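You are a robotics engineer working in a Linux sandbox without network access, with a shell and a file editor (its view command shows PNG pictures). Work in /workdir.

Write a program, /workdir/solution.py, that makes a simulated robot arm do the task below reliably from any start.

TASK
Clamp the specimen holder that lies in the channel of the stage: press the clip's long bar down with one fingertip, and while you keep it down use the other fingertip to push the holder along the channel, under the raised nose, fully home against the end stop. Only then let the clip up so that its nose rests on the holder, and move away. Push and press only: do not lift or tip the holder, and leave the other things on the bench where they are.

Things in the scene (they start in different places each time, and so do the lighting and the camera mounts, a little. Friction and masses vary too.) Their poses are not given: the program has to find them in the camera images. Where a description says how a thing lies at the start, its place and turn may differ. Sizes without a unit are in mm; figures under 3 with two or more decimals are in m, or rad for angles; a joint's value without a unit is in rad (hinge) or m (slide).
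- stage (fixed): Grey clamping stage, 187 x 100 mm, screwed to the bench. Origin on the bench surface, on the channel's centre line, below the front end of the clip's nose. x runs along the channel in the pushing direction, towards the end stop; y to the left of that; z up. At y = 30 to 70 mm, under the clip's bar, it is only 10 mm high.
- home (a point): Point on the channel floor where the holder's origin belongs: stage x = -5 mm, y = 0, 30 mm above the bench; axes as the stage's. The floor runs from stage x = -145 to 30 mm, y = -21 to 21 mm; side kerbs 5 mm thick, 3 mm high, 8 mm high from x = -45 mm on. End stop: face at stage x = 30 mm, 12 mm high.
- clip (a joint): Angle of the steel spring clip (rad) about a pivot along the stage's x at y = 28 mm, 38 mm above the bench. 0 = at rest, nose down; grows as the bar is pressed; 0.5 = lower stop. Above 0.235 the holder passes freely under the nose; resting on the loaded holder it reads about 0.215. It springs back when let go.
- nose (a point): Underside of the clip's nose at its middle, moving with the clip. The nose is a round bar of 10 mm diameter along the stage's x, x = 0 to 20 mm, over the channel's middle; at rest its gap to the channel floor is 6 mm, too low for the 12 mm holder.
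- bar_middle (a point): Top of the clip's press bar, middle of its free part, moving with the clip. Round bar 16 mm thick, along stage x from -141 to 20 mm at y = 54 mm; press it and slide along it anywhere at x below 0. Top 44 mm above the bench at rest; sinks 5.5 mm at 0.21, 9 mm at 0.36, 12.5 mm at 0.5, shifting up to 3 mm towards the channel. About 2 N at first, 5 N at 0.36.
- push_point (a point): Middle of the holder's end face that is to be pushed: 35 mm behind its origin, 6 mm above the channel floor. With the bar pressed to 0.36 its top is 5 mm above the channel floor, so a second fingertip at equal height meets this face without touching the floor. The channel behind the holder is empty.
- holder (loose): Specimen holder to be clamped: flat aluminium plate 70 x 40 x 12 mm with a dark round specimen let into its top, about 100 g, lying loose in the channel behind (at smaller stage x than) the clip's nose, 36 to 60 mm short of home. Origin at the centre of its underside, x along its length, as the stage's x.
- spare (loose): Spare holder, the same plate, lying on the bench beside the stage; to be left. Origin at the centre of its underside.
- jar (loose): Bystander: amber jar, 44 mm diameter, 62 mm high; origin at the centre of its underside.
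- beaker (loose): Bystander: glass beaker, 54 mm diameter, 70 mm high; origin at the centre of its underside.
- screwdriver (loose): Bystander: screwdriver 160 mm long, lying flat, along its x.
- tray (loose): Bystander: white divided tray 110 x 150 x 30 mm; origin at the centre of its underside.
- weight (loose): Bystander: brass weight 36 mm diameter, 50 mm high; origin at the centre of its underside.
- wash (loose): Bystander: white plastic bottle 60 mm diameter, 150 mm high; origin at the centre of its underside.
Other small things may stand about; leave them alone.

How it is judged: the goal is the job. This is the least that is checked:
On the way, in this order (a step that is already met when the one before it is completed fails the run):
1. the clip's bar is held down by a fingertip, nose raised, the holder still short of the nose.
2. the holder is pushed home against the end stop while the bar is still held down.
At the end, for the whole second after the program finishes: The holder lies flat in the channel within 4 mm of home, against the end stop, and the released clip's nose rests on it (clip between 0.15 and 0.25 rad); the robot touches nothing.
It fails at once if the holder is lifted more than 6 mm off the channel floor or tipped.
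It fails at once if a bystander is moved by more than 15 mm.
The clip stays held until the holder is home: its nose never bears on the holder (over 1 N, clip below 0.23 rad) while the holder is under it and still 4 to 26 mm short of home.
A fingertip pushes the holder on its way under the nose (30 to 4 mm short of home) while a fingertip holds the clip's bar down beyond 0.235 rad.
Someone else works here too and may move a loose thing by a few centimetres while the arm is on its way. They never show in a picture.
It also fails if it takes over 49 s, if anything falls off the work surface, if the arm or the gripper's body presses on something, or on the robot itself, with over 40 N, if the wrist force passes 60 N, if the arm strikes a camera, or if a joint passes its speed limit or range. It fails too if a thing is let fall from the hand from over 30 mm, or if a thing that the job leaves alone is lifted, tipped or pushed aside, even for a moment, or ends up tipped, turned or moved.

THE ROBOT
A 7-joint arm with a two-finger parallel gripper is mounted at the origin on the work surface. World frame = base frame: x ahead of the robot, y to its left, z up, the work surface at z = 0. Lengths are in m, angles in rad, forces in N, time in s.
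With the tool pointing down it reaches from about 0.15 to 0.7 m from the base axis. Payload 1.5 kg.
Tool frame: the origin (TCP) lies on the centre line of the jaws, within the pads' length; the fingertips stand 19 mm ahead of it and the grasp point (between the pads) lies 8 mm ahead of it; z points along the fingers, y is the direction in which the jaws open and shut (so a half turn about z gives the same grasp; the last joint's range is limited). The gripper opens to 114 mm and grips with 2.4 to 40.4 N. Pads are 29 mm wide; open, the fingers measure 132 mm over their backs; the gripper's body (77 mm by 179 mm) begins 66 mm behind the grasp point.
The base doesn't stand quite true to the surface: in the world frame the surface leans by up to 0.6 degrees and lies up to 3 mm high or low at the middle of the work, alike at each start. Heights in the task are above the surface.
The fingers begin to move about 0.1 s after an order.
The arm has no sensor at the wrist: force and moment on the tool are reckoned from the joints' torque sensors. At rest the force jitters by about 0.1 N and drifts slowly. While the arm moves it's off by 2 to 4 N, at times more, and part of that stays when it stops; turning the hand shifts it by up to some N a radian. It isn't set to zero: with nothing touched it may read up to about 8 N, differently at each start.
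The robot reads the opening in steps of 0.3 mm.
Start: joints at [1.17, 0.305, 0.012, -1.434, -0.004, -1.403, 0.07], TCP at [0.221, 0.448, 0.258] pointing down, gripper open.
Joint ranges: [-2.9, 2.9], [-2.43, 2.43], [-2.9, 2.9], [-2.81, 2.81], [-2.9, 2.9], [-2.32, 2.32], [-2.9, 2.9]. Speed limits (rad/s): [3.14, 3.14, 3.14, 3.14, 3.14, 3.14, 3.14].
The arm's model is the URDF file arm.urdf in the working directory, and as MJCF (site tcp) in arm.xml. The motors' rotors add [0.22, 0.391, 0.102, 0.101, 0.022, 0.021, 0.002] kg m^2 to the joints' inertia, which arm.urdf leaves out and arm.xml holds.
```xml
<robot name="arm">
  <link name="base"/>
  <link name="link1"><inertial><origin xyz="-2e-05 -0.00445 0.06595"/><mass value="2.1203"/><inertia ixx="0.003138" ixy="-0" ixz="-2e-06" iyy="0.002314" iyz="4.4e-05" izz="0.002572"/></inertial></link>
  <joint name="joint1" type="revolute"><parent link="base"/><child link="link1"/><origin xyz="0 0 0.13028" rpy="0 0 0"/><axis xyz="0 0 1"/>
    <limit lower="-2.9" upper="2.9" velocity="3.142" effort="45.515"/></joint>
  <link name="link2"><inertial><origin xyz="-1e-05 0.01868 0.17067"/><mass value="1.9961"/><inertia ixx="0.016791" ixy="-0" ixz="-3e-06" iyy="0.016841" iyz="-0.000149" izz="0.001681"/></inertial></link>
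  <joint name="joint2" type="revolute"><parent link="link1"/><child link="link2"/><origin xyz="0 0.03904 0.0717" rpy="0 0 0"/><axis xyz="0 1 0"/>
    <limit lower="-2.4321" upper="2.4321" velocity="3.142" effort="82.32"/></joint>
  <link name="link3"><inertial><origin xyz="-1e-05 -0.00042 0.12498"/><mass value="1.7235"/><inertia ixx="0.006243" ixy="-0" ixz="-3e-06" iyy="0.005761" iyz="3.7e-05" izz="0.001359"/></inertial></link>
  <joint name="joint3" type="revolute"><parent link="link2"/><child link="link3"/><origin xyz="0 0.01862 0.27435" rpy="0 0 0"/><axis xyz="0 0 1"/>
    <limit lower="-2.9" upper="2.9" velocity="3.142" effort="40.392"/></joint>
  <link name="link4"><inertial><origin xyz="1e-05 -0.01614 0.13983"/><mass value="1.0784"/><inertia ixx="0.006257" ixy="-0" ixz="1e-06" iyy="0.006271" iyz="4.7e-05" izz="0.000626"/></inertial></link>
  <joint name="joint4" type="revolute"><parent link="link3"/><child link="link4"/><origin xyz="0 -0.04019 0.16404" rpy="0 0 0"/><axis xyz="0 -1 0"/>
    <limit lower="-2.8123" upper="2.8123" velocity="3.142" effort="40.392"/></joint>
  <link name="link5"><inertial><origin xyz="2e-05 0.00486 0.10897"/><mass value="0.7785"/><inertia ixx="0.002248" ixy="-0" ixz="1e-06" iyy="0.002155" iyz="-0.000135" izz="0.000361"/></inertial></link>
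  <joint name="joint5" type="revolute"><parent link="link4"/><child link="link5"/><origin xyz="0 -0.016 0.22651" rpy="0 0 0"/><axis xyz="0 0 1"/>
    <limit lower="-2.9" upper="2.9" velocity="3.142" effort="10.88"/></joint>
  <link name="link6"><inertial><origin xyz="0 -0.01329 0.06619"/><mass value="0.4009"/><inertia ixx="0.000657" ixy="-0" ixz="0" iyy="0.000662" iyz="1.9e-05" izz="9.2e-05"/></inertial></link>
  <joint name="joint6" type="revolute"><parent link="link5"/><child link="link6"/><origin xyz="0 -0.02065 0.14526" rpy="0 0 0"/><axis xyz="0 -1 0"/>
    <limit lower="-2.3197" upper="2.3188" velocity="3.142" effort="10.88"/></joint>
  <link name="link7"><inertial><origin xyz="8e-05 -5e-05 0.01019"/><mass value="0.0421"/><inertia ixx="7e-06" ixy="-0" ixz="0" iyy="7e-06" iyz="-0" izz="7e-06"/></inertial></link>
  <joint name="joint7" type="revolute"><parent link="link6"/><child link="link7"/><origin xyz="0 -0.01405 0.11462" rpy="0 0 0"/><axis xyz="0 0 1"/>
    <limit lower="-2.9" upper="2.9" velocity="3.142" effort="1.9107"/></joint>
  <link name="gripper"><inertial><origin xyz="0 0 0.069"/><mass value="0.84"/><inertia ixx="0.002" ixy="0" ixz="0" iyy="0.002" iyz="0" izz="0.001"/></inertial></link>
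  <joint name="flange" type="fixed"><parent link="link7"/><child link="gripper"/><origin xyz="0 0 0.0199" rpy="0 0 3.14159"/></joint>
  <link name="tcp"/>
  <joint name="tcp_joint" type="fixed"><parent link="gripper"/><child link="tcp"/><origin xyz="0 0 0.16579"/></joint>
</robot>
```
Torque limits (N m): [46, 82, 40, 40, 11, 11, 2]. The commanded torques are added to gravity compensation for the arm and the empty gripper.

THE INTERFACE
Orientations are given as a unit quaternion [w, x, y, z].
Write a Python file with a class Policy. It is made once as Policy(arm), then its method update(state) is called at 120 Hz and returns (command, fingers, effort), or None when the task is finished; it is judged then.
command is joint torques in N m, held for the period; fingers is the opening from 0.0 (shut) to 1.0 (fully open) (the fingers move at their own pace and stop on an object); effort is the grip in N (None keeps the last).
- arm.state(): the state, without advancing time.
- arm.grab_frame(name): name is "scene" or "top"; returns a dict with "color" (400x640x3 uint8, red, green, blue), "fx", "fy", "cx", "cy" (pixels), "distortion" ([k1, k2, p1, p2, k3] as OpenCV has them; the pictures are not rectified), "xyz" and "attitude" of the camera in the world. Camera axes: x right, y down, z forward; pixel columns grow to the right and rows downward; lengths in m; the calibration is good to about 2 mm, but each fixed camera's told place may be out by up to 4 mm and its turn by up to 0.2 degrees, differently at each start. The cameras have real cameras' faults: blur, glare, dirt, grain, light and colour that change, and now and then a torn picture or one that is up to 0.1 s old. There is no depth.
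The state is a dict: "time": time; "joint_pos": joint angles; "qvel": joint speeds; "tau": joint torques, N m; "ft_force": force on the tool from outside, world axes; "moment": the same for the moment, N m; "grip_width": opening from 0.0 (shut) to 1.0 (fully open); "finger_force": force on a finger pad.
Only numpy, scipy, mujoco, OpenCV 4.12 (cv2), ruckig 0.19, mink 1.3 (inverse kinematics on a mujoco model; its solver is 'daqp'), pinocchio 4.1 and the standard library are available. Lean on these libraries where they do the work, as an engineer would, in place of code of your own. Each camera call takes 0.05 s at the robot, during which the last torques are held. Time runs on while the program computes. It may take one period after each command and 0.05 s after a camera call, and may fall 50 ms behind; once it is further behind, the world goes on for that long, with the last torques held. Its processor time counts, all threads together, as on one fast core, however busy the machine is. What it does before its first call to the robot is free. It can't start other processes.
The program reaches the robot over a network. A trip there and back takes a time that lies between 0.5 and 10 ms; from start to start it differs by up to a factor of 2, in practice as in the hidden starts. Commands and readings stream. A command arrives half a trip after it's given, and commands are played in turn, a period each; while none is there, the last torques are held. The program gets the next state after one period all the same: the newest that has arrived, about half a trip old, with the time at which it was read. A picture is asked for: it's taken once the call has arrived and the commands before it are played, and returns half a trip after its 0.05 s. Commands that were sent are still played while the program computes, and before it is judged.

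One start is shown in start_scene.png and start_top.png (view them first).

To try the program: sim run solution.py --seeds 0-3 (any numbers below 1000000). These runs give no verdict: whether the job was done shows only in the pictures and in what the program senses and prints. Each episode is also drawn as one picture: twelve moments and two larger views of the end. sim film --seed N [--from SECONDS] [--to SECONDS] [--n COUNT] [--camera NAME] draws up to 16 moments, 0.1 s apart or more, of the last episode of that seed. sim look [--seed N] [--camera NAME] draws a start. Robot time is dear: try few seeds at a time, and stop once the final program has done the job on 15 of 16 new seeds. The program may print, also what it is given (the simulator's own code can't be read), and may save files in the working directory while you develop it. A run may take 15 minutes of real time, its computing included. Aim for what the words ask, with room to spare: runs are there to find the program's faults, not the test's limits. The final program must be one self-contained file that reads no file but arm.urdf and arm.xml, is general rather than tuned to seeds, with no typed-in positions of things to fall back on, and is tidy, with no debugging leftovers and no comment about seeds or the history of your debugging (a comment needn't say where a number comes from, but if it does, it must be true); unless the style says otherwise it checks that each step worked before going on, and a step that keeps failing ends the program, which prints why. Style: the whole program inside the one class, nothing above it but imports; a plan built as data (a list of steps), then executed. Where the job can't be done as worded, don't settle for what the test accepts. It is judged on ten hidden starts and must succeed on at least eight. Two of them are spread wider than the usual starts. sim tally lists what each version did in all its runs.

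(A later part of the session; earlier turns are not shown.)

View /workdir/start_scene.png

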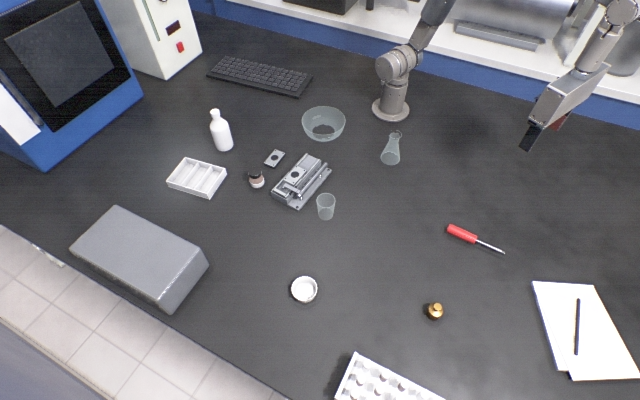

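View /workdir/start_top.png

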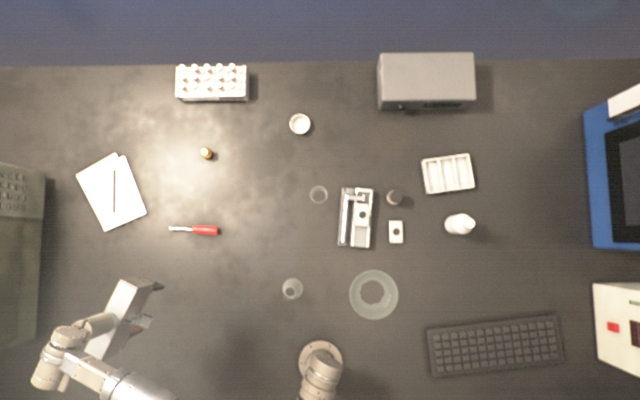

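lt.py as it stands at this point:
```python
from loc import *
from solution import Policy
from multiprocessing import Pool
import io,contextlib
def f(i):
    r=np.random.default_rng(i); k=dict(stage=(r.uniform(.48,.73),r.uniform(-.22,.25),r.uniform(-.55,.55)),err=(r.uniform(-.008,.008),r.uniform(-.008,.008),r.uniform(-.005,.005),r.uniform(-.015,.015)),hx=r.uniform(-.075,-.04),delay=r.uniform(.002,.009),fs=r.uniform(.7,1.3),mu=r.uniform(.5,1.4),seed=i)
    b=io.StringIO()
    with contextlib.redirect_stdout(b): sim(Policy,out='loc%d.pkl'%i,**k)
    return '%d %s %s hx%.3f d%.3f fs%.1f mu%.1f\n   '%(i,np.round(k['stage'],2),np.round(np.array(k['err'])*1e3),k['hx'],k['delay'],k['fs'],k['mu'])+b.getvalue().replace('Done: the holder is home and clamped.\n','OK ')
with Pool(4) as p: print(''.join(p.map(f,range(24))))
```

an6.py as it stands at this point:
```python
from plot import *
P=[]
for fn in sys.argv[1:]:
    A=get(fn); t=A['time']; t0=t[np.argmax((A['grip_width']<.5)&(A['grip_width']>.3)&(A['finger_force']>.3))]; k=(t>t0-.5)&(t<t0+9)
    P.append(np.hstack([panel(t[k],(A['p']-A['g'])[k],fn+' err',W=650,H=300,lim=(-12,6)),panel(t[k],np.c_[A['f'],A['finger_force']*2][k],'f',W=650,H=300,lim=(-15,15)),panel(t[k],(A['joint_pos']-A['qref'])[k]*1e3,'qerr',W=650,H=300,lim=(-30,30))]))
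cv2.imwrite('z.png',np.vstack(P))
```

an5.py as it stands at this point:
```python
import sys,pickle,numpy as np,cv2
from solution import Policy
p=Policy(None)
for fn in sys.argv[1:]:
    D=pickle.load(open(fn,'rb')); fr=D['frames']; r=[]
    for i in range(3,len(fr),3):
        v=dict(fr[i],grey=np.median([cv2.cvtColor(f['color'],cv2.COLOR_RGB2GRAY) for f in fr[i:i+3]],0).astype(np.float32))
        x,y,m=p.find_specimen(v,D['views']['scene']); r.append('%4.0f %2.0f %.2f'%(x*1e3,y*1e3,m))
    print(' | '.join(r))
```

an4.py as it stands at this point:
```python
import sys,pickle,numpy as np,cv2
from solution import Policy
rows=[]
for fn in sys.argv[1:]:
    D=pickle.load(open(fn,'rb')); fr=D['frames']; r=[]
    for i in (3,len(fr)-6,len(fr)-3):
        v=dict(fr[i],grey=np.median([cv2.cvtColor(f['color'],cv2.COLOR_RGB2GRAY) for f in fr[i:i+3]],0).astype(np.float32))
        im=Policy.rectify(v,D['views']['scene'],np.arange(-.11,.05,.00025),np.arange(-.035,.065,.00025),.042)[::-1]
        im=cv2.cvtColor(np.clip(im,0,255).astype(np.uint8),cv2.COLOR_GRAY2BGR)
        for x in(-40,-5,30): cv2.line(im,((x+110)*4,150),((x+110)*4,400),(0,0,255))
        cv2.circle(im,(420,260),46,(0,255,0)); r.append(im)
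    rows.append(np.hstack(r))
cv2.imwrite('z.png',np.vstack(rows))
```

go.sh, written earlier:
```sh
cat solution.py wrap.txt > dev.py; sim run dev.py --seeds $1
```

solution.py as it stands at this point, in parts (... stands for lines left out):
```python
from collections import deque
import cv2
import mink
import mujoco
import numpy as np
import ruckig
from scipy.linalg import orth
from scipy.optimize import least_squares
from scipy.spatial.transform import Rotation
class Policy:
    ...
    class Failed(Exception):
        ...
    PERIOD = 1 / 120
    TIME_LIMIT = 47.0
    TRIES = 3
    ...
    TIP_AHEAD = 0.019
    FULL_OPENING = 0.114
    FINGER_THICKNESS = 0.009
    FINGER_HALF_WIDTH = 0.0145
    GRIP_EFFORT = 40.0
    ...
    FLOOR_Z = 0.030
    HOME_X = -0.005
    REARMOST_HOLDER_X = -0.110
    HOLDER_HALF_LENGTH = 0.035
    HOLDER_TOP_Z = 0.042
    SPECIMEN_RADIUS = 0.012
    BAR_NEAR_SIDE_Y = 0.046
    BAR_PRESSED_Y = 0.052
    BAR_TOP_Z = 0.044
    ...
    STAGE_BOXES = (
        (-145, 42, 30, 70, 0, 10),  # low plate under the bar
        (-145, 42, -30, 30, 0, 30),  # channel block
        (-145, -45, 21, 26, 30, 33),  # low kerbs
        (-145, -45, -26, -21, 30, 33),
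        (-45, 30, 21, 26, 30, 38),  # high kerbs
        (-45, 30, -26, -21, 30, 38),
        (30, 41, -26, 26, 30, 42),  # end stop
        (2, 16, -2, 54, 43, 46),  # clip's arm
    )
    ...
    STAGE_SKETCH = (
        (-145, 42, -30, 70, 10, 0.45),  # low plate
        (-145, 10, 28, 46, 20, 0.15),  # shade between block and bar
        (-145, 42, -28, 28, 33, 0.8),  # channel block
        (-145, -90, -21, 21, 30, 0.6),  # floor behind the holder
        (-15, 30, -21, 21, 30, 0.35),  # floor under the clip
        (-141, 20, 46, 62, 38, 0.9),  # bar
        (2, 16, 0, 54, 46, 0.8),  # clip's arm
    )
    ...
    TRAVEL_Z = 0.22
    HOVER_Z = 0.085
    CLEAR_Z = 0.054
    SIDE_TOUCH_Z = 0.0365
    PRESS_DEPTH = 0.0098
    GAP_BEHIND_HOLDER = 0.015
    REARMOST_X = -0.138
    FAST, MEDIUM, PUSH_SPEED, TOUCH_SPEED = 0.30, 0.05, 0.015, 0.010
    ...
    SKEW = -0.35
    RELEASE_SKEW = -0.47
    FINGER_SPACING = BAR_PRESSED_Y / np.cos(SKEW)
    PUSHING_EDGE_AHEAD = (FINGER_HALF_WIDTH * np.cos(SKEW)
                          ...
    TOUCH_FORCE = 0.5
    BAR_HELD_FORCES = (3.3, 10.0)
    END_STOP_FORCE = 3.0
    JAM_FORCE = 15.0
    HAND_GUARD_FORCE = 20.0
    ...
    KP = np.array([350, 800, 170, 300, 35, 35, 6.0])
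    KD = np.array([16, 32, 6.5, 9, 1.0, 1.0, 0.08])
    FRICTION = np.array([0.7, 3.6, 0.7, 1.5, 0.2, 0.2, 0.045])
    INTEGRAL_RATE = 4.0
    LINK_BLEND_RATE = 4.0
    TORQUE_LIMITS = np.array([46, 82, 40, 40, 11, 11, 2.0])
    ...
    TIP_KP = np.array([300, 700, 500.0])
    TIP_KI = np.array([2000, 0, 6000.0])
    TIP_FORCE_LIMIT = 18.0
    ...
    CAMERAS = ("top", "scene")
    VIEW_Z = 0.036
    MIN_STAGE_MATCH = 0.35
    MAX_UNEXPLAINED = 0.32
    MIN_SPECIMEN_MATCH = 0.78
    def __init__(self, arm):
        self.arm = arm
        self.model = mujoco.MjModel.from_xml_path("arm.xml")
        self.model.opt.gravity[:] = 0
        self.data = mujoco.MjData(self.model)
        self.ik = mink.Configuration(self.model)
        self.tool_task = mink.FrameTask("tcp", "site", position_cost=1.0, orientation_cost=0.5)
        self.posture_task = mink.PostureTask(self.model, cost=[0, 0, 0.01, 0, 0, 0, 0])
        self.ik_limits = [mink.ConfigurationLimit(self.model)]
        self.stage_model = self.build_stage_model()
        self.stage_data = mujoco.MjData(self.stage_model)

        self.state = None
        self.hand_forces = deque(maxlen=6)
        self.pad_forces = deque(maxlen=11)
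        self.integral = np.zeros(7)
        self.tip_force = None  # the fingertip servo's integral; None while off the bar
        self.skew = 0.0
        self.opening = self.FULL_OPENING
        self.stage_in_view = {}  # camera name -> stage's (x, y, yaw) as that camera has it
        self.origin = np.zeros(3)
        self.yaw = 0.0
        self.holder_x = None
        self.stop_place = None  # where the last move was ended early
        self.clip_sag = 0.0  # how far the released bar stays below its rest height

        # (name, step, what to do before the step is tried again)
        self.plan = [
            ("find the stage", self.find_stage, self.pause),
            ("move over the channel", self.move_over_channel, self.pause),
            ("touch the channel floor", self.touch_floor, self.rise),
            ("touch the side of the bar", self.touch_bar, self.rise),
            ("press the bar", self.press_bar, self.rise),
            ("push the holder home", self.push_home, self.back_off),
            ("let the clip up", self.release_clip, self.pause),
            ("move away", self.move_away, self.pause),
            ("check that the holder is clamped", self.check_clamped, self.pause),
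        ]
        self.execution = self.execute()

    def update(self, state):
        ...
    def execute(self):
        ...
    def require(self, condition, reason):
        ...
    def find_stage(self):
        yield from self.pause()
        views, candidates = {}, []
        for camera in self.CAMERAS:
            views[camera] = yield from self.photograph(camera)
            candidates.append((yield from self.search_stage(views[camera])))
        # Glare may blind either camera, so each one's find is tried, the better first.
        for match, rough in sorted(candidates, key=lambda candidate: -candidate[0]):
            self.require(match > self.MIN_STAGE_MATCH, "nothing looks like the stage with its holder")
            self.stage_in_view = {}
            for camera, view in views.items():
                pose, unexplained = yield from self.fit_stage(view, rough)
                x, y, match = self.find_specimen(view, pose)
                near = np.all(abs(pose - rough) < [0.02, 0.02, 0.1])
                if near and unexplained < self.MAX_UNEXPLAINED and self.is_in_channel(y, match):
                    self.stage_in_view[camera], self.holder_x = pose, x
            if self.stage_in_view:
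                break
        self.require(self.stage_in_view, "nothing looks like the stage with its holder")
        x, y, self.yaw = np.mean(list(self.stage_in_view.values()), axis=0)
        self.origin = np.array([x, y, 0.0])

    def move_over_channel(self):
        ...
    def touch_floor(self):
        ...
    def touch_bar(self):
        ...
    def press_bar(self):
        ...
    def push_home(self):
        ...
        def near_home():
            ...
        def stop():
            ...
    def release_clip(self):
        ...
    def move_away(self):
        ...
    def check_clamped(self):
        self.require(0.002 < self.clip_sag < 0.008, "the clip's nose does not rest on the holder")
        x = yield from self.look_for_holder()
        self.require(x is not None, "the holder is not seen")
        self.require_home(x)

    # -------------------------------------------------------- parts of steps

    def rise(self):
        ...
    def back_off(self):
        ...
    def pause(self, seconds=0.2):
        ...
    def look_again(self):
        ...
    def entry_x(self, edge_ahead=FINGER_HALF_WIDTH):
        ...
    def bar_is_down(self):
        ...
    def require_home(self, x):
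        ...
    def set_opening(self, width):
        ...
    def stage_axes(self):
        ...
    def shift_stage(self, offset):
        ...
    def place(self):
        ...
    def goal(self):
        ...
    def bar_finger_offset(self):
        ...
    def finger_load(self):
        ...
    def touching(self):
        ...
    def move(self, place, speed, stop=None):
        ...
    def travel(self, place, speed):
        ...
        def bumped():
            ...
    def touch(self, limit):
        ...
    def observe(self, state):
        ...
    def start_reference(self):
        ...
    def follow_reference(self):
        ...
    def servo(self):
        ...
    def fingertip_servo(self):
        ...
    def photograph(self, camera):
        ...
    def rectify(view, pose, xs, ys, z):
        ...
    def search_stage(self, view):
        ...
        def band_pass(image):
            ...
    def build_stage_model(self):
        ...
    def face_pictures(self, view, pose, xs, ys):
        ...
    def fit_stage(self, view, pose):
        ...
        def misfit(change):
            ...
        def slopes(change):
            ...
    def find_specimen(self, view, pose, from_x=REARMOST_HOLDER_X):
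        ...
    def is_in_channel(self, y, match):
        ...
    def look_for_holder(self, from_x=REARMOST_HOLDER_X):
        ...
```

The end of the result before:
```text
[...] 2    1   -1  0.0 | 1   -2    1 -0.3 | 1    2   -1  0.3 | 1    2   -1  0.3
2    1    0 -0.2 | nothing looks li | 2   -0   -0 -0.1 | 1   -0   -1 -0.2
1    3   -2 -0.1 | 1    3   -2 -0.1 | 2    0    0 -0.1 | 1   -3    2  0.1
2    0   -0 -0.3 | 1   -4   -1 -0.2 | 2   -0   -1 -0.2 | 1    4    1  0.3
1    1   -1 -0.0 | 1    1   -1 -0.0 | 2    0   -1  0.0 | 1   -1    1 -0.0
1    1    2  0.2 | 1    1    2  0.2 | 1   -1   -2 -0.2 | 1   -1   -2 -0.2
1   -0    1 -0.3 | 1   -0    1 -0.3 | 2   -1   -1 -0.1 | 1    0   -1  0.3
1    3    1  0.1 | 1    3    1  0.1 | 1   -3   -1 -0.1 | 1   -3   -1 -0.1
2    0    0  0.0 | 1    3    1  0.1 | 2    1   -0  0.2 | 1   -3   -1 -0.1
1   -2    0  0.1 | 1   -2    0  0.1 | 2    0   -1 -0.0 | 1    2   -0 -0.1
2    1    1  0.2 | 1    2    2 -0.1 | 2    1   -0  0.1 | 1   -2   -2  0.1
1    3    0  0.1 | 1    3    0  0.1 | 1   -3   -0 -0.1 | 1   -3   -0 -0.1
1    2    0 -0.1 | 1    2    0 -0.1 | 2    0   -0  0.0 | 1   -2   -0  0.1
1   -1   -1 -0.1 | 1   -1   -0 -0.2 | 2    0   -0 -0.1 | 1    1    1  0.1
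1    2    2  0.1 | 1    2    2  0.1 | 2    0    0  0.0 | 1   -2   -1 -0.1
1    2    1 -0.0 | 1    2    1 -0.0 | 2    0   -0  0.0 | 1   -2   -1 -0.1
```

```bash
cd /workdir; python - <<'E'
s=open('solution.py').read()
def rep(a,b):
    global s
    assert a in s,a
    s=s.replace(a,b)
rep('''        self.require(x is not None, "the holder is not seen")
        self.require_home(x)
''','''        self.require(x is not None, "the holder is not seen")
        self.require_home(x)
        print(f"The holder is seen {abs(self.HOME_X - x) * 1e3:.0f} mm from home; "
              f"the released bar stays {self.clip_sag * 1e3:.1f} mm down.")
''')
rep('"check that the holder is clamped"','"confirm that the holder is clamped"')
rep("""                x, y, match = self.find_specimen(view, pose)
                near =""","""                x, y, likeness = self.find_specimen(view, pose)
                near =""")
rep("self.MAX_UNEXPLAINED and self.is_in_channel(y, match)","self.MAX_UNEXPLAINED and self.is_in_channel(y, likeness)")
open('solution.py','w').write(s)
E
cat solution.py; cat > fz.py <<'E'
from solution import *
p=Policy(None); r=np.random.default_rng(0); p.origin=np.array([.6,0,0]); p.reference=np.array([.5,0,.1,0]); p.tip=p.reference[:3]; bad=0
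for i in range(6000):
    p.yaw=r.uniform(-.5,.5) if i%7==0 else p.yaw
    d=r.normal(0,1,3)*r.choice([0,1e-16,1e-9,1e-5,1e-3,.02],3); n=r.integers(1,80); c=iter(range(10**6))
    try:
        for _ in p.move(p.goal()+d,r.choice([.01,.05,.3]),(lambda:next(c)>n) if i%2 else None): pass
    except Exception as e: bad+=1; print(str(e)[:200])
print('bad',bad)
E
OMP_NUM_THREADS=1 python fz.py | tail -5;  OMP_NUM_THREADS=1 python lt.py | grep -v '^[0-9]' | grep -vc -e '^   The holder is seen' -e '^OK' -e '^$'
```

```text
from collections import deque

import cv2
import mink
import mujoco
import numpy as np
import ruckig
from scipy.linalg import orth
from scipy.optimize import least_squares
from scipy.spatial.transform import Rotation


class Policy:
    """Clamps the holder: one fingertip holds the clip's bar down, the other pushes.

    The cameras find the stage to within some millimetres; touching the channel
    floor and the side of the bar gives the height and the side offset closely.
    The plan is a list of steps. A step is a generator that yields once a
    period and raises Policy.Failed if its check does not hold.
    Lengths are in m. A "place" is the point midway between the fingertips,
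    in the stage's frame.
    """

    class Failed(Exception):
        """A step did not do what it should."""

    PERIOD = 1 / 120
    TIME_LIMIT = 47.0
    TRIES = 3

    # Gripper.
    TIP_AHEAD = 0.019
    FULL_OPENING = 0.114
    FINGER_THICKNESS = 0.009
    FINGER_HALF_WIDTH = 0.0145
    GRIP_EFFORT = 40.0

    # Stage, clip and holder, in the stage's frame.
    FLOOR_Z = 0.030
    HOME_X = -0.005
    REARMOST_HOLDER_X = -0.110
    HOLDER_HALF_LENGTH = 0.035
    HOLDER_TOP_Z = 0.042
    SPECIMEN_RADIUS = 0.012
    BAR_NEAR_SIDE_Y = 0.046
    BAR_PRESSED_Y = 0.052
    BAR_TOP_Z = 0.044
    # Boxes as (x from, x to, y from, y to, z from, z to), in mm.
    STAGE_BOXES = (
        (-145, 42, 30, 70, 0, 10),  # low plate under the bar
        (-145, 42, -30, 30, 0, 30),  # channel block
        (-145, -45, 21, 26, 30, 33),  # low kerbs
        (-145, -45, -26, -21, 30, 33),
        (-45, 30, 21, 26, 30, 38),  # high kerbs
        (-45, 30, -26, -21, 30, 38),
        (30, 41, -26, 26, 30, 42),  # end stop
        (2, 16, -2, 54, 43, 46),  # clip's arm
    )

    # Level patches as (x from, x to, y from, y to, z, brightness), in mm, from the lowest up.
    STAGE_SKETCH = (
        (-145, 42, -30, 70, 10, 0.45),  # low plate
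        (-145, 10, 28, 46, 20, 0.15),  # shade between block and bar
        (-145, 42, -28, 28, 33, 0.8),  # channel block
        (-145, -90, -21, 21, 30, 0.6),  # floor behind the holder
        (-15, 30, -21, 21, 30, 0.35),  # floor under the clip
        (-141, 20, 46, 62, 38, 0.9),  # bar
        (2, 16, 0, 54, 46, 0.8),  # clip's arm
    )

    # Fingertip places and speeds.
    TRAVEL_Z = 0.22
    HOVER_Z = 0.085
    CLEAR_Z = 0.054
    SIDE_TOUCH_Z = 0.0365
    PRESS_DEPTH = 0.0098
    GAP_BEHIND_HOLDER = 0.015
    REARMOST_X = -0.138
    FAST, MEDIUM, PUSH_SPEED, TOUCH_SPEED = 0.30, 0.05, 0.015, 0.010

    # The hand works askew (rad), so the pad lies across the round bar and cannot
    # easily slide off it. Skewing further swings the pushing finger off the holder.
    SKEW = -0.35
    RELEASE_SKEW = -0.47
    FINGER_SPACING = BAR_PRESSED_Y / np.cos(SKEW)
    PUSHING_EDGE_AHEAD = (FINGER_HALF_WIDTH * np.cos(SKEW)
                          + (FINGER_SPACING - FINGER_THICKNESS) / 2 * np.sin(SKEW))

    # Forces (N) on the two fingers together, and on the whole hand.
    TOUCH_FORCE = 0.5
    BAR_HELD_FORCES = (3.3, 10.0)
    END_STOP_FORCE = 3.0
    JAM_FORCE = 15.0
    HAND_GUARD_FORCE = 20.0

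    # Joint servo.
    KP = np.array([350, 800, 170, 300, 35, 35, 6.0])
    KD = np.array([16, 32, 6.5, 9, 1.0, 1.0, 0.08])
    FRICTION = np.array([0.7, 3.6, 0.7, 1.5, 0.2, 0.2, 0.045])
    INTEGRAL_RATE = 4.0
    LINK_BLEND_RATE = 4.0
    TORQUE_LIMITS = np.array([46, 82, 40, 40, 11, 11, 2.0])
    # Fingertip servo on the bar, along the stage's axes: N/m and N/(m s).
    TIP_KP = np.array([300, 700, 500.0])
    TIP_KI = np.array([2000, 0, 6000.0])
    TIP_FORCE_LIMIT = 18.0

    # Vision.
    CAMERAS = ("top", "scene")
    VIEW_Z = 0.036
    MIN_STAGE_MATCH = 0.35
    MAX_UNEXPLAINED = 0.32
    MIN_SPECIMEN_MATCH = 0.78

    def __init__(self, arm):
        self.arm = arm
        self.model = mujoco.MjModel.from_xml_path("arm.xml")
        self.model.opt.gravity[:] = 0
        self.data = mujoco.MjData(self.model)
        self.ik = mink.Configuration(self.model)
        self.tool_task = mink.FrameTask("tcp", "site", position_cost=1.0, orientation_cost=0.5)
        self.posture_task = mink.PostureTask(self.model, cost=[0, 0, 0.01, 0, 0, 0, 0])
        self.ik_limits = [mink.ConfigurationLimit(self.model)]
        self.stage_model = self.build_stage_model()
        self.stage_data = mujoco.MjData(self.stage_model)

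        self.state = None
        self.hand_forces = deque(maxlen=6)
        self.pad_forces = deque(maxlen=11)
        self.integral = np.zeros(7)
        self.tip_force = None  # the fingertip servo's integral; None while off the bar
        self.skew = 0.0
        self.opening = self.FULL_OPENING
        self.stage_in_view = {}  # camera name -> stage's (x, y, yaw) as that camera has it
        self.origin = np.zeros(3)
        self.yaw = 0.0
        self.holder_x = None
        self.stop_place = None  # where the last move was ended early
        self.clip_sag = 0.0  # how far the released bar stays below its rest height

        # (name, step, what to do before the step is tried again)
        self.plan = [
            ("find the stage", self.find_stage, self.pause),
            ("move over the channel", self.move_over_channel, self.pause),
            ("touch the channel floor", self.touch_floor, self.rise),
            ("touch the side of the bar", self.touch_bar, self.rise),
            ("press the bar", self.press_bar, self.rise),
            ("push the holder home", self.push_home, self.back_off),
            ("let the clip up", self.release_clip, self.pause),
            ("move away", self.move_away, self.pause),
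            ("confirm that the holder is clamped", self.check_clamped, self.pause),
        ]
        self.execution = self.execute()

    def update(self, state):
        first = self.state is None
        self.observe(state)
        if first:
            self.start_reference()
        try:
            next(self.execution)
        except StopIteration:
            return None
        if state["time"] > self.TIME_LIMIT:
            print("Stopped: out of time.")
            return None
        return self.servo(), self.opening / self.FULL_OPENING, self.GRIP_EFFORT

    def execute(self):
        for name, step, recover in self.plan:
            for attempt in range(1, self.TRIES + 1):
                try:
                    yield from step()
                    break
                except self.Failed as reason:
                    print(f"Step '{name}' failed (try {attempt}): {reason}.")
                    yield from recover()
            else:
                print(f"Stopped: could not {name}.")
                return
        print("Done: the holder is home and clamped.")

    def require(self, condition, reason):
        if not condition:
            raise self.Failed(reason)

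    # ---------------------------------------------------------------- steps

    def find_stage(self):
        yield from self.pause()
        views, candidates = {}, []
        for camera in self.CAMERAS:
            views[camera] = yield from self.photograph(camera)
            candidates.append((yield from self.search_stage(views[camera])))
        # Glare may blind either camera, so each one's find is tried, the better first.
        for match, rough in sorted(candidates, key=lambda candidate: -candidate[0]):
            self.require(match > self.MIN_STAGE_MATCH, "nothing looks like the stage with its holder")
            self.stage_in_view = {}
            for camera, view in views.items():
                pose, unexplained = yield from self.fit_stage(view, rough)
                x, y, likeness = self.find_specimen(view, pose)
                near = np.all(abs(pose - rough) < [0.02, 0.02, 0.1])
                if near and unexplained < self.MAX_UNEXPLAINED and self.is_in_channel(y, likeness):
                    self.stage_in_view[camera], self.holder_x = pose, x
            if self.stage_in_view:
                break
        self.require(self.stage_in_view, "nothing looks like the stage with its holder")
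        x, y, self.yaw = np.mean(list(self.stage_in_view.values()), axis=0)
        self.origin = np.array([x, y, 0.0])

    def move_over_channel(self):
        self.opening = 0.0
        yield from self.travel([self.entry_x(), 0, self.TRAVEL_Z], self.FAST)
        yield from self.travel([self.entry_x(), 0, self.HOVER_Z], self.FAST / 2)

    def touch_floor(self):
        yield from self.set_opening(0.0)
        yield from self.look_again()
        x = self.entry_x()
        yield from self.travel([x, 0, self.CLEAR_Z], self.MEDIUM)
        contact = yield from self.touch([x, 0, self.FLOOR_Z - 0.014])
        error = contact[2] - self.FLOOR_Z
        self.require(error < 0.008, f"met something {error * 1e3:.0f} mm above the floor")
        self.shift_stage([0, 0, error])

    def touch_bar(self):
        x, z = self.entry_x(), self.SIDE_TOUCH_Z
        expected = self.BAR_NEAR_SIDE_Y - self.FINGER_THICKNESS
        yield from self.move([x, 0, z], self.MEDIUM)
        yield from self.pause()
        yield from self.travel([x, expected - 0.016, z], self.MEDIUM / 2)
        contact = yield from self.touch([x, expected + 0.016, z])
        error = contact[1] - expected
        self.require(abs(error) < 0.013, f"met something {error * 1e3:.0f} mm from the bar")
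        self.shift_stage([0, error, 0])
        yield from self.move([x, self.BAR_PRESSED_Y / 2, z], self.MEDIUM / 2)
        yield from self.rise()

    def press_bar(self):
        y = self.BAR_PRESSED_Y / 2
        yield from self.set_opening(self.FINGER_SPACING - self.FINGER_THICKNESS)
        yield from self.look_again()
        self.skew = self.SKEW
        x = self.entry_x(self.PUSHING_EDGE_AHEAD)
        yield from self.travel([x, y, self.CLEAR_Z], self.MEDIUM)
        yield from self.pause()
        contact = yield from self.touch([x, y, self.BAR_TOP_Z - 0.007])
        self.integral, self.tip_force = np.zeros(7), np.zeros(3)
        z = contact[2] - self.PRESS_DEPTH
        blocked = yield from self.move([x, y, z], self.TOUCH_SPEED,
                                       lambda: self.finger_load() > self.BAR_HELD_FORCES[1])
        self.require(not blocked, "a finger came down on something rigid")
        self.shift_stage([0, 0, contact[2] - self.BAR_TOP_Z])
        yield from self.pause(0.3)
        self.require(self.bar_is_down(), "the bar is not down")

    def push_home(self):
        if not self.bar_is_down():
            yield from self.rise()
            yield from self.press_bar()
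        y, z = self.BAR_PRESSED_Y / 2, self.BAR_TOP_Z - self.PRESS_DEPTH
        expected = self.HOME_X - self.HOLDER_HALF_LENGTH - self.PUSHING_EDGE_AHEAD
        loads = deque(maxlen=round(1.5 / self.PERIOD))

        def near_home():
            return abs(self.place()[0] - expected) < 0.015

        def stop():
            loads.append(self.finger_load())
            limit = np.median(loads) + self.END_STOP_FORCE if near_home() else self.JAM_FORCE
            return loads[-1] > limit or not self.bar_is_down()

        self.skew = self.SKEW
        stopped = yield from self.move([expected + 0.025, y, z], self.PUSH_SPEED, stop)
        self.require(self.bar_is_down(), "the bar came up")
        self.require(stopped and near_home(), "the end stop was not met where it should be")
        # The hand hides the channel behind the holder, so only the part near home is searched.
        x = yield from self.look_for_holder(from_x=self.HOME_X - 0.018)
        if x is not None:
            self.require_home(x)

    def release_clip(self):
        # Backing off first keeps the rising finger from dragging the holder up.
        yield from self.back_off()
        x, y, _ = self.goal()
        for _ in self.move([x - 0.002, y, self.BAR_TOP_Z], self.TOUCH_SPEED):
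            if self.touching():
                self.clip_sag = self.BAR_TOP_Z - self.place()[2]
            yield
        yield from self.rise()
        self.require(not self.touching(), "a finger still touches something")

    def move_away(self):
        x, y, _ = self.goal()
        yield from self.travel([x - 0.04, y, self.TRAVEL_Z], self.FAST / 2)

    def check_clamped(self):
        self.require(0.002 < self.clip_sag < 0.008, "the clip's nose does not rest on the holder")
        x = yield from self.look_for_holder()
        self.require(x is not None, "the holder is not seen")
        self.require_home(x)
        print(f"The holder is seen {abs(self.HOME_X - x) * 1e3:.0f} mm from home; "
              f"the released bar stays {self.clip_sag * 1e3:.1f} mm down.")

    # -------------------------------------------------------- parts of steps

    def rise(self):
        self.tip_force = None
        x, y, z = self.goal()
        yield from self.move([x, y, max(z, self.CLEAR_Z)], self.MEDIUM)

    def back_off(self):
        """Swivels the hand on the finger that holds the bar, so that the other one leaves the holder."""
        if self.tip_force is None:
            return
        x, (_, y, z) = self.place()[0], self.goal()
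        self.tip_force[0] = 0.0
        pivot = np.array([x - 0.001, y, z]) + self.bar_finger_offset()
        self.skew = self.RELEASE_SKEW
        yield from self.move(pivot - self.bar_finger_offset(), self.MEDIUM)
        yield from self.pause(0.4)

    def pause(self, seconds=0.2):
        for _ in range(round(seconds / self.PERIOD)):
            yield

    def look_again(self):
        """The holder may have been moved since it was last seen."""
        x = yield from self.look_for_holder()
        if x is not None:
            self.holder_x = x

    def entry_x(self, edge_ahead=FINGER_HALF_WIDTH):
        """Where the hand goes down: behind the holder, yet over the floor and the bar."""
        touching = self.holder_x - self.HOLDER_HALF_LENGTH - edge_ahead
        self.require(touching > self.REARMOST_X - 0.005, "the holder lies too far back in the channel")
        return max(touching - self.GAP_BEHIND_HOLDER, min(self.REARMOST_X, touching - 0.006))

    def bar_is_down(self):
        _, y, z = self.place()
        in_place = abs(y - self.BAR_PRESSED_Y / 2) < 0.009 and z < self.BAR_TOP_Z - self.PRESS_DEPTH + 0.003
        return in_place and self.finger_load() > self.BAR_HELD_FORCES[0]

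    def require_home(self, x):
        short = self.HOME_X - x
        self.require(short < 0.0045, f"the holder is seen {short * 1e3:.0f} mm short of home")

    def set_opening(self, width):
        self.opening = width
        for _ in range(round(2.0 / self.PERIOD)):
            if abs(self.state["grip_width"] * self.FULL_OPENING - width) < 0.001:
                return
            yield
        raise self.Failed("the fingers did not reach their opening")

    # --------------------------------------------------------------- motion

    def stage_axes(self):
        c, s = np.cos(self.yaw), np.sin(self.yaw)
        return np.array([[c, -s, 0], [s, c, 0], [0, 0, 1]])

    def shift_stage(self, offset):
        self.origin = self.origin + self.stage_axes() @ offset

    def place(self):
        """Where the fingertips are."""
        return (self.tip - self.origin) @ self.stage_axes()

    def goal(self):
        """Where the fingertips are told to be."""
        return (self.reference[:3] - self.origin) @ self.stage_axes()

    def bar_finger_offset(self):
        return np.array([-np.sin(self.skew), np.cos(self.skew), 0]) * self.FINGER_SPACING / 2

    def finger_load(self):
        """Steady contact force on the two fingers together; the pad reading is their mean."""
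        return 2 * np.median(self.pad_forces)

    def touching(self):
        return 2 * self.pad_forces[-1] > self.TOUCH_FORCE

    def move(self, place, speed, stop=None):
        """Goes straight to a place, turning to the present skew. True if stop() ended it early."""
        # Of the two hand yaws that serve, take the one that turns the last joint less.
        bearing = np.arctan2(self.origin[1], self.origin[0])
        yaw = bearing + (self.yaw - bearing + np.pi / 2) % np.pi - np.pi / 2 + self.skew
        generator = ruckig.Ruckig(4, self.PERIOD)
        given, result = ruckig.InputParameter(4), ruckig.OutputParameter(4)
        given.synchronization = ruckig.Synchronization.Phase
        given.current_position = self.reference
        given.target_position = [*(self.origin + self.stage_axes() @ place), yaw]
        given.max_velocity = [speed] * 3 + [1.0]
        given.max_acceleration = [0.7] * 3 + [2.0]
        given.max_jerk = [4.0] * 3 + [12.0]
        stopped = False
        while generator.update(given, result) == ruckig.Result.Working:
            result.pass_to_input(given)
            self.reference = np.array(result.new_position)
            yield
            if not stopped and stop and stop():
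                stopped, self.stop_place = True, self.place()
                given.control_interface = ruckig.ControlInterface.Velocity
        return stopped

    def travel(self, place, speed):
        """A move through what should be free space."""
        rest = np.mean(self.hand_forces, axis=0)

        def bumped():
            change = np.linalg.norm(np.mean(self.hand_forces, axis=0) - rest)
            return self.touching() or change > self.HAND_GUARD_FORCE

        self.require(not (yield from self.move(place, speed, bumped)), "something is in the way")

    def touch(self, limit):
        """Creeps towards limit until a finger touches something; gives the place where it did."""
        self.require((yield from self.move(limit, self.TOUCH_SPEED, self.touching)), "nothing was met")
        return self.stop_place

    def observe(self, state):
        self.state = state
        self.hand_forces.append(state["ft_force"])
        self.pad_forces.append(state["finger_force"])
        self.data.qpos[:] = state["joint_pos"]
        self.data.qvel[:] = state["qvel"]
        mujoco.mj_forward(self.model, self.data)
        tcp = self.data.site("tcp")
        self.tool_axes = tcp.xmat.reshape(3, 3)
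        self.tip = tcp.xpos + self.TIP_AHEAD * self.tool_axes[:, 2]

    def start_reference(self):
        """The reference is the fingertips' world position and the hand's yaw."""
        self.reference = np.append(self.tip, np.arctan2(self.tool_axes[1, 0], self.tool_axes[0, 0]))
        self.ik.update(self.data.qpos)
        self.posture_task.set_target(self.data.qpos)
        self.joint_speed = np.zeros(7)
        self.motor_angles = self.data.qpos.copy()
        for _ in range(10):
            self.follow_reference()

    def follow_reference(self):
        down = mink.SO3.from_z_radians(self.reference[3]) @ mink.SO3.from_x_radians(np.pi)
        tcp = self.reference[:3] + [0, 0, self.TIP_AHEAD]
        self.tool_task.set_target(mink.SE3.from_rotation_and_translation(down, tcp))
        speed = mink.solve_ik(self.ik, [self.tool_task, self.posture_task], self.PERIOD,
                              "daqp", damping=1e-6, limits=self.ik_limits)
        self.ik.integrate_inplace(speed, self.PERIOD)
        return speed

    def servo(self):
        """PID control of the joints, with inertia and friction fed forward.

        The angles are read at the links, the speeds at the motors, and the gears
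        between have play. Stiff feedback on the link angles would rattle in
        that play, so it acts on the summed speeds, drawn slowly to those angles.
        """
        drift = self.LINK_BLEND_RATE * (self.data.qpos - self.motor_angles)
        self.motor_angles += (self.data.qvel + drift) * self.PERIOD
        spring = self.KP * (self.ik.q - self.motor_angles)
        speed = self.follow_reference()
        inertial = np.zeros(7)
        mujoco.mj_mulM(self.model, self.data, inertial, (speed - self.joint_speed) / self.PERIOD)
        self.joint_speed = speed
        torque = spring + self.KD * (speed - self.data.qvel)
        torque += inertial + self.data.qfrc_bias + self.FRICTION * np.tanh(speed / 0.004)
        if self.tip_force is None:
            bound = 0.2 * self.TORQUE_LIMITS
            self.integral = np.clip(self.integral + self.INTEGRAL_RATE * self.PERIOD * spring, -bound, bound)
            torque += self.integral
        else:
            torque += self.fingertip_servo()
        return np.clip(torque, -self.TORQUE_LIMITS, self.TORQUE_LIMITS)

    def fingertip_servo(self):
        """Torques that carry the bar's spring and drag.

        There is no integral across the bar: it would store a side force while
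        the pad sticks, and steer the finger off the bar once it slides.
        """
        error = self.goal() - self.place()
        self.tip_force = np.clip(self.tip_force + self.TIP_KI * self.PERIOD * error,
                                 -self.TIP_FORCE_LIMIT, self.TIP_FORCE_LIMIT)
        jacobian = np.zeros((3, 7))
        mujoco.mj_jac(self.model, self.data, jacobian, None, self.tip, self.model.body("gripper").id)
        return jacobian.T @ self.stage_axes() @ (self.tip_force + self.TIP_KP * error)

    # --------------------------------------------------------------- vision

    def photograph(self, camera):
        """A frame with "grey" added: the median of three pictures, against grain and tears."""
        pictures = []
        for _ in range(3):
            yield from self.pause(0.05)
            frame = self.arm.grab_frame(camera)
            pictures.append(cv2.cvtColor(frame["color"], cv2.COLOR_RGB2GRAY))
        return dict(frame, grey=np.sort(pictures, axis=0)[1].astype(np.float32))

    @staticmethod
    def rectify(view, pose, xs, ys, z):
        """Samples a view on the grid xs, ys of a level plane, in the frame at pose (x, y, yaw)."""
        to_camera = Rotation.from_quat(np.roll(view["attitude"], -1)).inv()
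        axes = (to_camera * Rotation.from_euler("z", pose[2])).as_matrix()
        origin = to_camera.apply(np.array([pose[0], pose[1], z]) - view["xyz"])
        grid = np.array([[xs[1] - xs[0], 0, xs[0]], [0, ys[1] - ys[0], ys[0]], [0, 0, 1]])
        grid_to_ray = np.column_stack([axes[:, :2], origin]) @ grid
        lens = np.array([[view["fx"], 0, view["cx"]], [0, view["fy"], view["cy"]], [0, 0, 1]])
        maps = cv2.initUndistortRectifyMap(lens, np.asarray(view["distortion"]), np.linalg.inv(grid_to_ray),
                                           np.eye(3), (len(xs), len(ys)), cv2.CV_32FC1)
        return cv2.remap(view["grey"], *maps, cv2.INTER_CUBIC, borderMode=cv2.BORDER_REPLICATE)

    def search_stage(self, view):
        """The best match of a sketch of the stage over the arm's reach, and its rough (x, y, yaw)."""
        cell, half = 0.004, 32
        centre = np.array([-0.05, 0.02])
        xs, ys = np.arange(0.05, 0.9, cell), np.arange(-0.6, 0.6, cell)

        def band_pass(image):
            return cv2.GaussianBlur(image, (0, 0), 0.8) - cv2.GaussianBlur(image, (0, 0), 4.5)

        bench = band_pass(self.rectify(view, (0, 0, 0), xs, ys, self.VIEW_Z))
        offsets = np.stack(np.meshgrid(*[np.arange(-half, half + 1) * cell] * 2), axis=-1)
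        # What lies below the rectified plane seems shifted towards the camera, by this much per unit of depth.
        parallax = (view["xyz"][:2] - np.array([xs.mean(), ys.mean()])) / view["xyz"][2]
        best_match, best_pose = -1.0, None
        for yaw in np.radians(np.arange(-180, 180, 4)):
            turn = Rotation.from_euler("z", yaw).as_matrix()[:2, :2]
            sketch = np.zeros(offsets.shape[:2], np.float32)
            for x0, x1, y0, y1, z, brightness in self.STAGE_SKETCH:
                shifted = offsets - parallax * (self.VIEW_Z - z / 1e3)
                x, y = np.moveaxis(shifted @ turn + centre, -1, 0) * 1e3
                sketch[(x0 < x) & (x < x1) & (y0 < y) & (y < y1)] = brightness
            matches = cv2.matchTemplate(bench, band_pass(sketch), cv2.TM_CCOEFF_NORMED)
            _, match, _, (column, row) = cv2.minMaxLoc(matches)
            if match > best_match:
                middle = np.array([xs[column + half], ys[row + half]])
                best_match, best_pose = match, np.append(middle - turn @ centre, yaw)
            yield
        return best_match, best_pose

    def build_stage_model(self):
        boxes = ""
        for box in self.STAGE_BOXES:
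            low, high = np.reshape(box, (3, 2)).T / 1e3
            boxes += '<geom type="box" pos="%g %g %g" size="%g %g %g"/>' % (*(low + high) / 2, *(high - low) / 2)
        return mujoco.MjModel.from_xml_string(f"""
            <mujoco><worldbody>
              <geom type="plane" size="0 0 1"/>
              {boxes}
              <geom name="bar" type="capsule" fromto="-.133 .054 .036 .012 .054 .036" size=".008"/>
              <geom name="nose" type="capsule" fromto=".005 0 .041 .015 0 .041" size=".005"/>
            </worldbody></mujoco>""")

    def face_pictures(self, view, pose, xs, ys):
        """One blurred, rectified picture for each face of the stage, with that face alone lit."""
        model, data = self.stage_model, self.stage_data
        mujoco.mj_forward(model, data)
        x, y = np.meshgrid(xs, ys)
        eye = Rotation.from_euler("z", -pose[2]).apply(view["xyz"] - np.array([pose[0], pose[1], 0]))
        rays = np.stack([x, y, np.full_like(x, self.VIEW_Z)], axis=-1) - eye
        rays /= np.linalg.norm(rays, axis=-1, keepdims=True)
        geoms, normals = np.zeros(x.shape, np.int32), np.zeros(rays.shape)
        mujoco.mj_multiRay(model, data, eye, rays.ravel(), None, True, -1, geoms.ravel(),
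                           np.zeros(x.size), normals.ravel(), x.size, 10.0)
        faces = [(geoms == 0) * shade for shade in (1, x, y)]
        for geom in range(1, model.ngeom):
            if model.geom_type[geom] == mujoco.mjtGeom.mjGEOM_CAPSULE:
                shades = (1, normals[..., 1], normals[..., 2])
            else:
                shades = np.moveaxis(abs(normals) > 0.9, -1, 0)
            faces += [(geoms == geom) * shade for shade in shades]
        return np.dstack([cv2.GaussianBlur(face.astype(np.float32), (0, 0), 1.8)
                          for face in faces if np.count_nonzero(face) > 20])

    def fit_stage(self, view, pose):
        """Refines the stage's (x, y, yaw) until its faces, each of any brightness, best explain the view.

        Gives that pose and the share of the view's variance that is left unexplained.
        """
        fine_xs, fine_ys = np.arange(-0.165, 0.075, 0.001), np.arange(-0.045, 0.1, 0.001)
        xs, ys = fine_xs[::2], fine_ys[::2]
        units = np.array([0.001, 0.001, 0.01])

        def misfit(change):
            seen = self.rectify(view, pose + change * units, xs, ys, self.VIEW_Z)[used]
            seen = seen / (seen.std() + 1e-6)
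            return seen - basis @ (basis.T @ seen)

        def slopes(change):
            return np.column_stack([misfit(change + d) - misfit(change - d) for d in np.eye(3) / 2])

        for _ in range(2):
            # The specimen marks the channel's centre line; the holder is left out of the fit.
            holder_x, holder_y, _ = self.find_specimen(view, pose)
            pose = pose + holder_y * np.array([-np.sin(pose[2]), np.cos(pose[2]), 0])
            used = ~np.outer(abs(ys) < 0.032, abs(xs - holder_x) < self.HOLDER_HALF_LENGTH + 0.008)
            basis = orth(self.face_pictures(view, pose, fine_xs, fine_ys)[::2, ::2][used], rcond=1e-4)
            yield from self.pause(0.05)
            fit = least_squares(misfit, np.zeros(3), slopes, loss="soft_l1", f_scale=0.2, max_nfev=20, xtol=0.005)
            pose = pose + fit.x * units
            yield from self.pause(0.05)
        return pose, fit.fun.var()

    def find_specimen(self, view, pose, from_x=REARMOST_HOLDER_X):
        """(x, y, match) of the holder's dark specimen.

        At home the clip hides the specimen's front, so it is found by its rear
        half, and x is then taken from its rear rim alone.
        """
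        half = 17
        xs, ys = np.arange(from_x - half * 0.001, 0.022, 0.001), np.arange(-0.027, 0.0275, 0.001)
        distance = np.hypot(*np.meshgrid(*[np.arange(-half, half + 1) * 0.001] * 2))
        disc = cv2.GaussianBlur((distance > self.SPECIMEN_RADIUS).astype(np.float32), (0, 0), 1.5)
        channel = self.rectify(view, pose, xs, ys, self.HOLDER_TOP_Z)
        matches = cv2.matchTemplate(channel[:, :-half], disc[:, :half + 1], cv2.TM_CCOEFF_NORMED)
        _, match, _, (column, row) = cv2.minMaxLoc(matches)
        rim = cv2.matchTemplate(channel, disc[:, :half - 5], cv2.TM_CCOEFF_NORMED)[row]
        first = max(column - 4, 0)
        column = first + np.argmax(rim[first:column + 5])
        return xs[column + half], ys[row + half], match

    def is_in_channel(self, y, match):
        return match > self.MIN_SPECIMEN_MATCH and abs(y) < 0.0055

    def look_for_holder(self, from_x=REARMOST_HOLDER_X):
        """The holder's x in the channel, or None. With the arm over the stage only the scene camera sees it."""
        if "scene" not in self.stage_in_view:
            return None
        view = yield from self.photograph("scene")
        x, y, match = self.find_specimen(view, self.stage_in_view["scene"], from_x)
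        return x if self.is_in_channel(y, match) else None
bad 0
0
```

```bash
cd /workdir; sim run solution.py --seeds 100-103
```

```text
seed 100: ran (29.12 s)
  peaks (forces smoothed over 0.04 s; joint_speed as a share of its limit): {'wrist_N': 11.65, 'joint_speed': 0.25}
  printed:
    The holder is seen 1 mm from home; the released bar stays 4.9 mm down.
    Done: the holder is home and clamped.
seed 101: ran (31.28 s)
  peaks (forces smoothed over 0.04 s; joint_speed as a share of its limit): {'wrist_N': 12.07, 'joint_speed': 0.27}
  printed:
    Step 'confirm that the holder is clamped' failed (try 1): the holder is seen 21 mm short of home.
    Step 'confirm that the holder is clamped' failed (try 2): the holder is seen 20 mm short of home.
    Step 'confirm that the holder is clamped' failed (try 3): the holder is seen 20 mm short of home.
    Stopped: could not confirm that the holder is clamped.
seed 102: ran (29.26 s)
  peaks (forces smoothed over 0.04 s; joint_speed as a share of its limit): {'wrist_N': 12.64, 'joint_speed': 0.25}
  printed:
    The holder is seen 2 mm from home; the released bar stays 4.9 mm down.
    Done: the holder is home and clamped.
seed 103: ran (29.27 s)
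  peaks (forces smoothed over 0.04 s; joint_speed as a share of its limit): {'wrist_N': 12.53, 'joint_speed': 0.27}
  printed:
    The holder is seen 1 mm from home; the released bar stays 5.1 mm down.
    Done: the holder is home and clamped.
seed 100 drawn, picture: /workdir/pics/film_25_100.png
seed 101 drawn, picture: /workdir/pics/film_25_101.png
seed 102 drawn, picture: /workdir/pics/film_25_102.png
seed 103 drawn, picture: /workdir/pics/film_25_103.png
4 run
```

View /workdir/pics/film_25_101.png

```bash
cd /workdir; sh go.sh 101 | tee out.txt; python an6.py $(grep -o 'data/run.*pkl' out.txt); python an5.py $(grep -o 'data/run.*pkl' out.txt); cp z.png z2.png;  python an4.py $(grep -o 'data/run.*pkl' out.txt)
```

View /workdir/z.png

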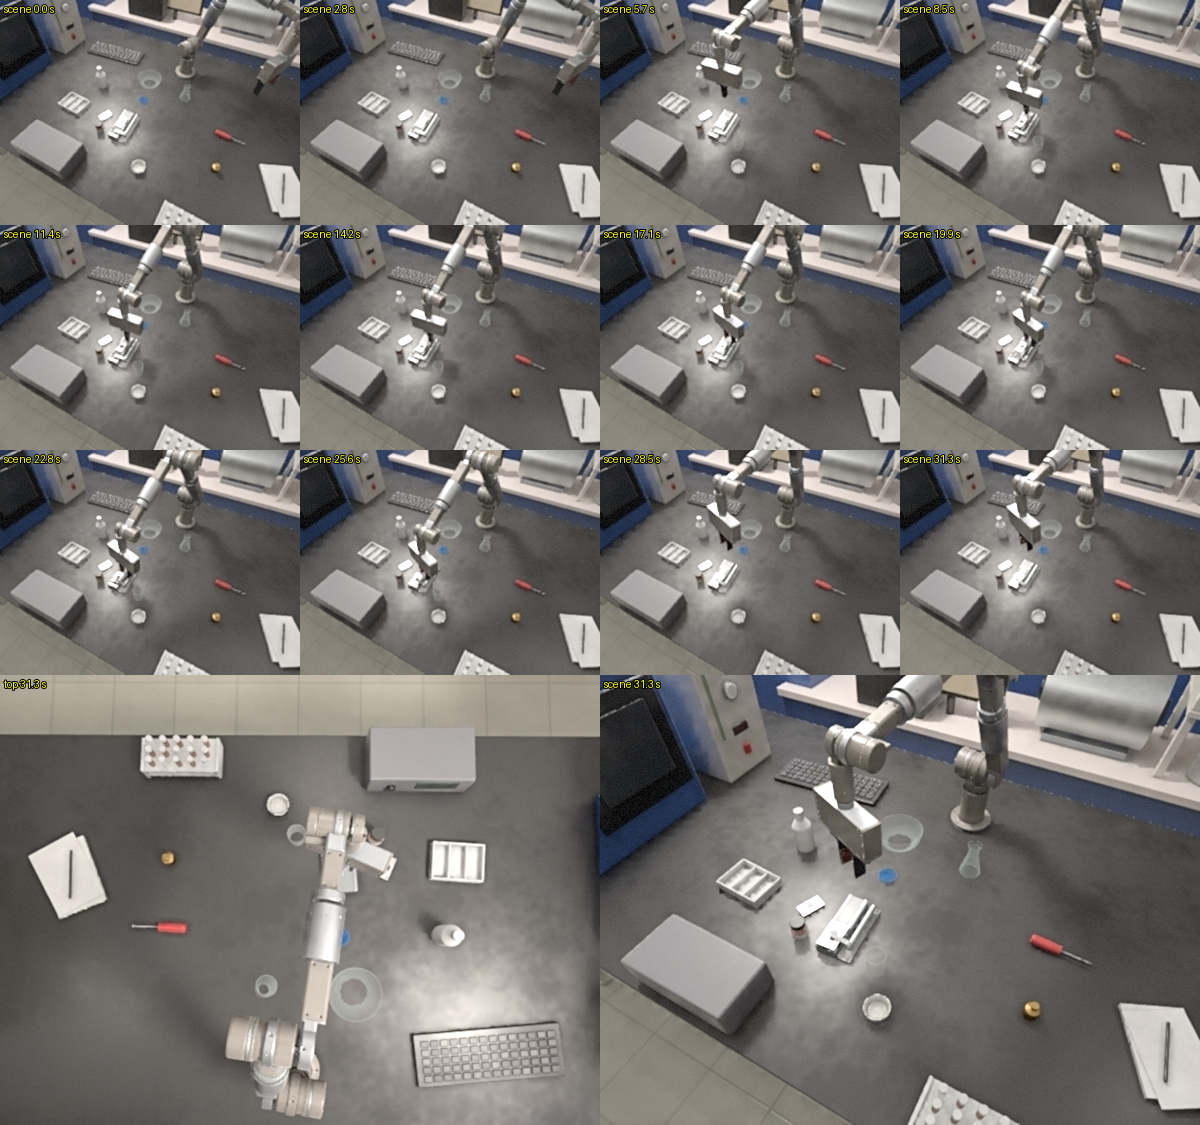

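```text
seed 101: ran (31.42 s, 0.13 s of it while the program computed)
  peaks (forces smoothed over 0.04 s; joint_speed as a share of its limit): {'wrist_N': 12.07, 'joint_speed': 0.27}
  printed:
        2.7 find the stage [ 658.4 -134.8    0. ] [-399.5  612.9  235. ]
        6.6 move over the channel [ 658.4 -134.8    0. ] [-1.157e+02  1.000e-01  8.520e+01]
          holder -55 first -54 load 0.0 sag 0.0
       10.5 touch the channel floor [ 658.4 -134.8   -2.1] [-119.2    0.2   30. ]
       14.8 touch the side of the bar [ 658.5 -136.4   -2.1] [-119.9   27.4   53.6]
          holder -55 first -55 load 0.0 sag 0.0
       19.4 press the bar [ 658.5 -136.4   -2.1] [-110.5   26.4   34.8]
          holder -4 first -55 load 10.2 sag 0.0
       24.4 push the holder home [ 658.5 -136.4   -2.1] [-46.7  25.7  34.3]
       27.0 let the clip up [ 658.5 -136.4   -2.1] [-52.4  28.2  53.9]
       28.5 move away [ 658.5 -136.4   -2.1] [-95.5  27.1 219.9]
          holder -26 first -55 load 0.0 sag 4.9
    Step 'confirm that the holder is clamped' failed (try 1): the holder is seen 21 mm short of home.
          holder -25 first -55 load 0.0 sag 4.9
    Step 'confirm that the holder is clamped' failed (try 2): the holder is seen 20 mm short of home.
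          holder -25 first -55 load 0.0 sag 4.9
    Step 'confirm that the holder is clamped' failed (try 3): the holder is seen 20 mm short of home.
    Stopped: could not confirm that the holder is clamped.
    data/run_1799222192471095161.pkl
seed 101 drawn, picture: /workdir/pics/film_26_101.png
1 run
 -54 -1 0.90 |  -55  0 0.85 |  -55  2 0.81 |   -4  2 0.89 |  -26 -1 0.94 |  -25 -1 0.93 |  -25  0 0.82
```

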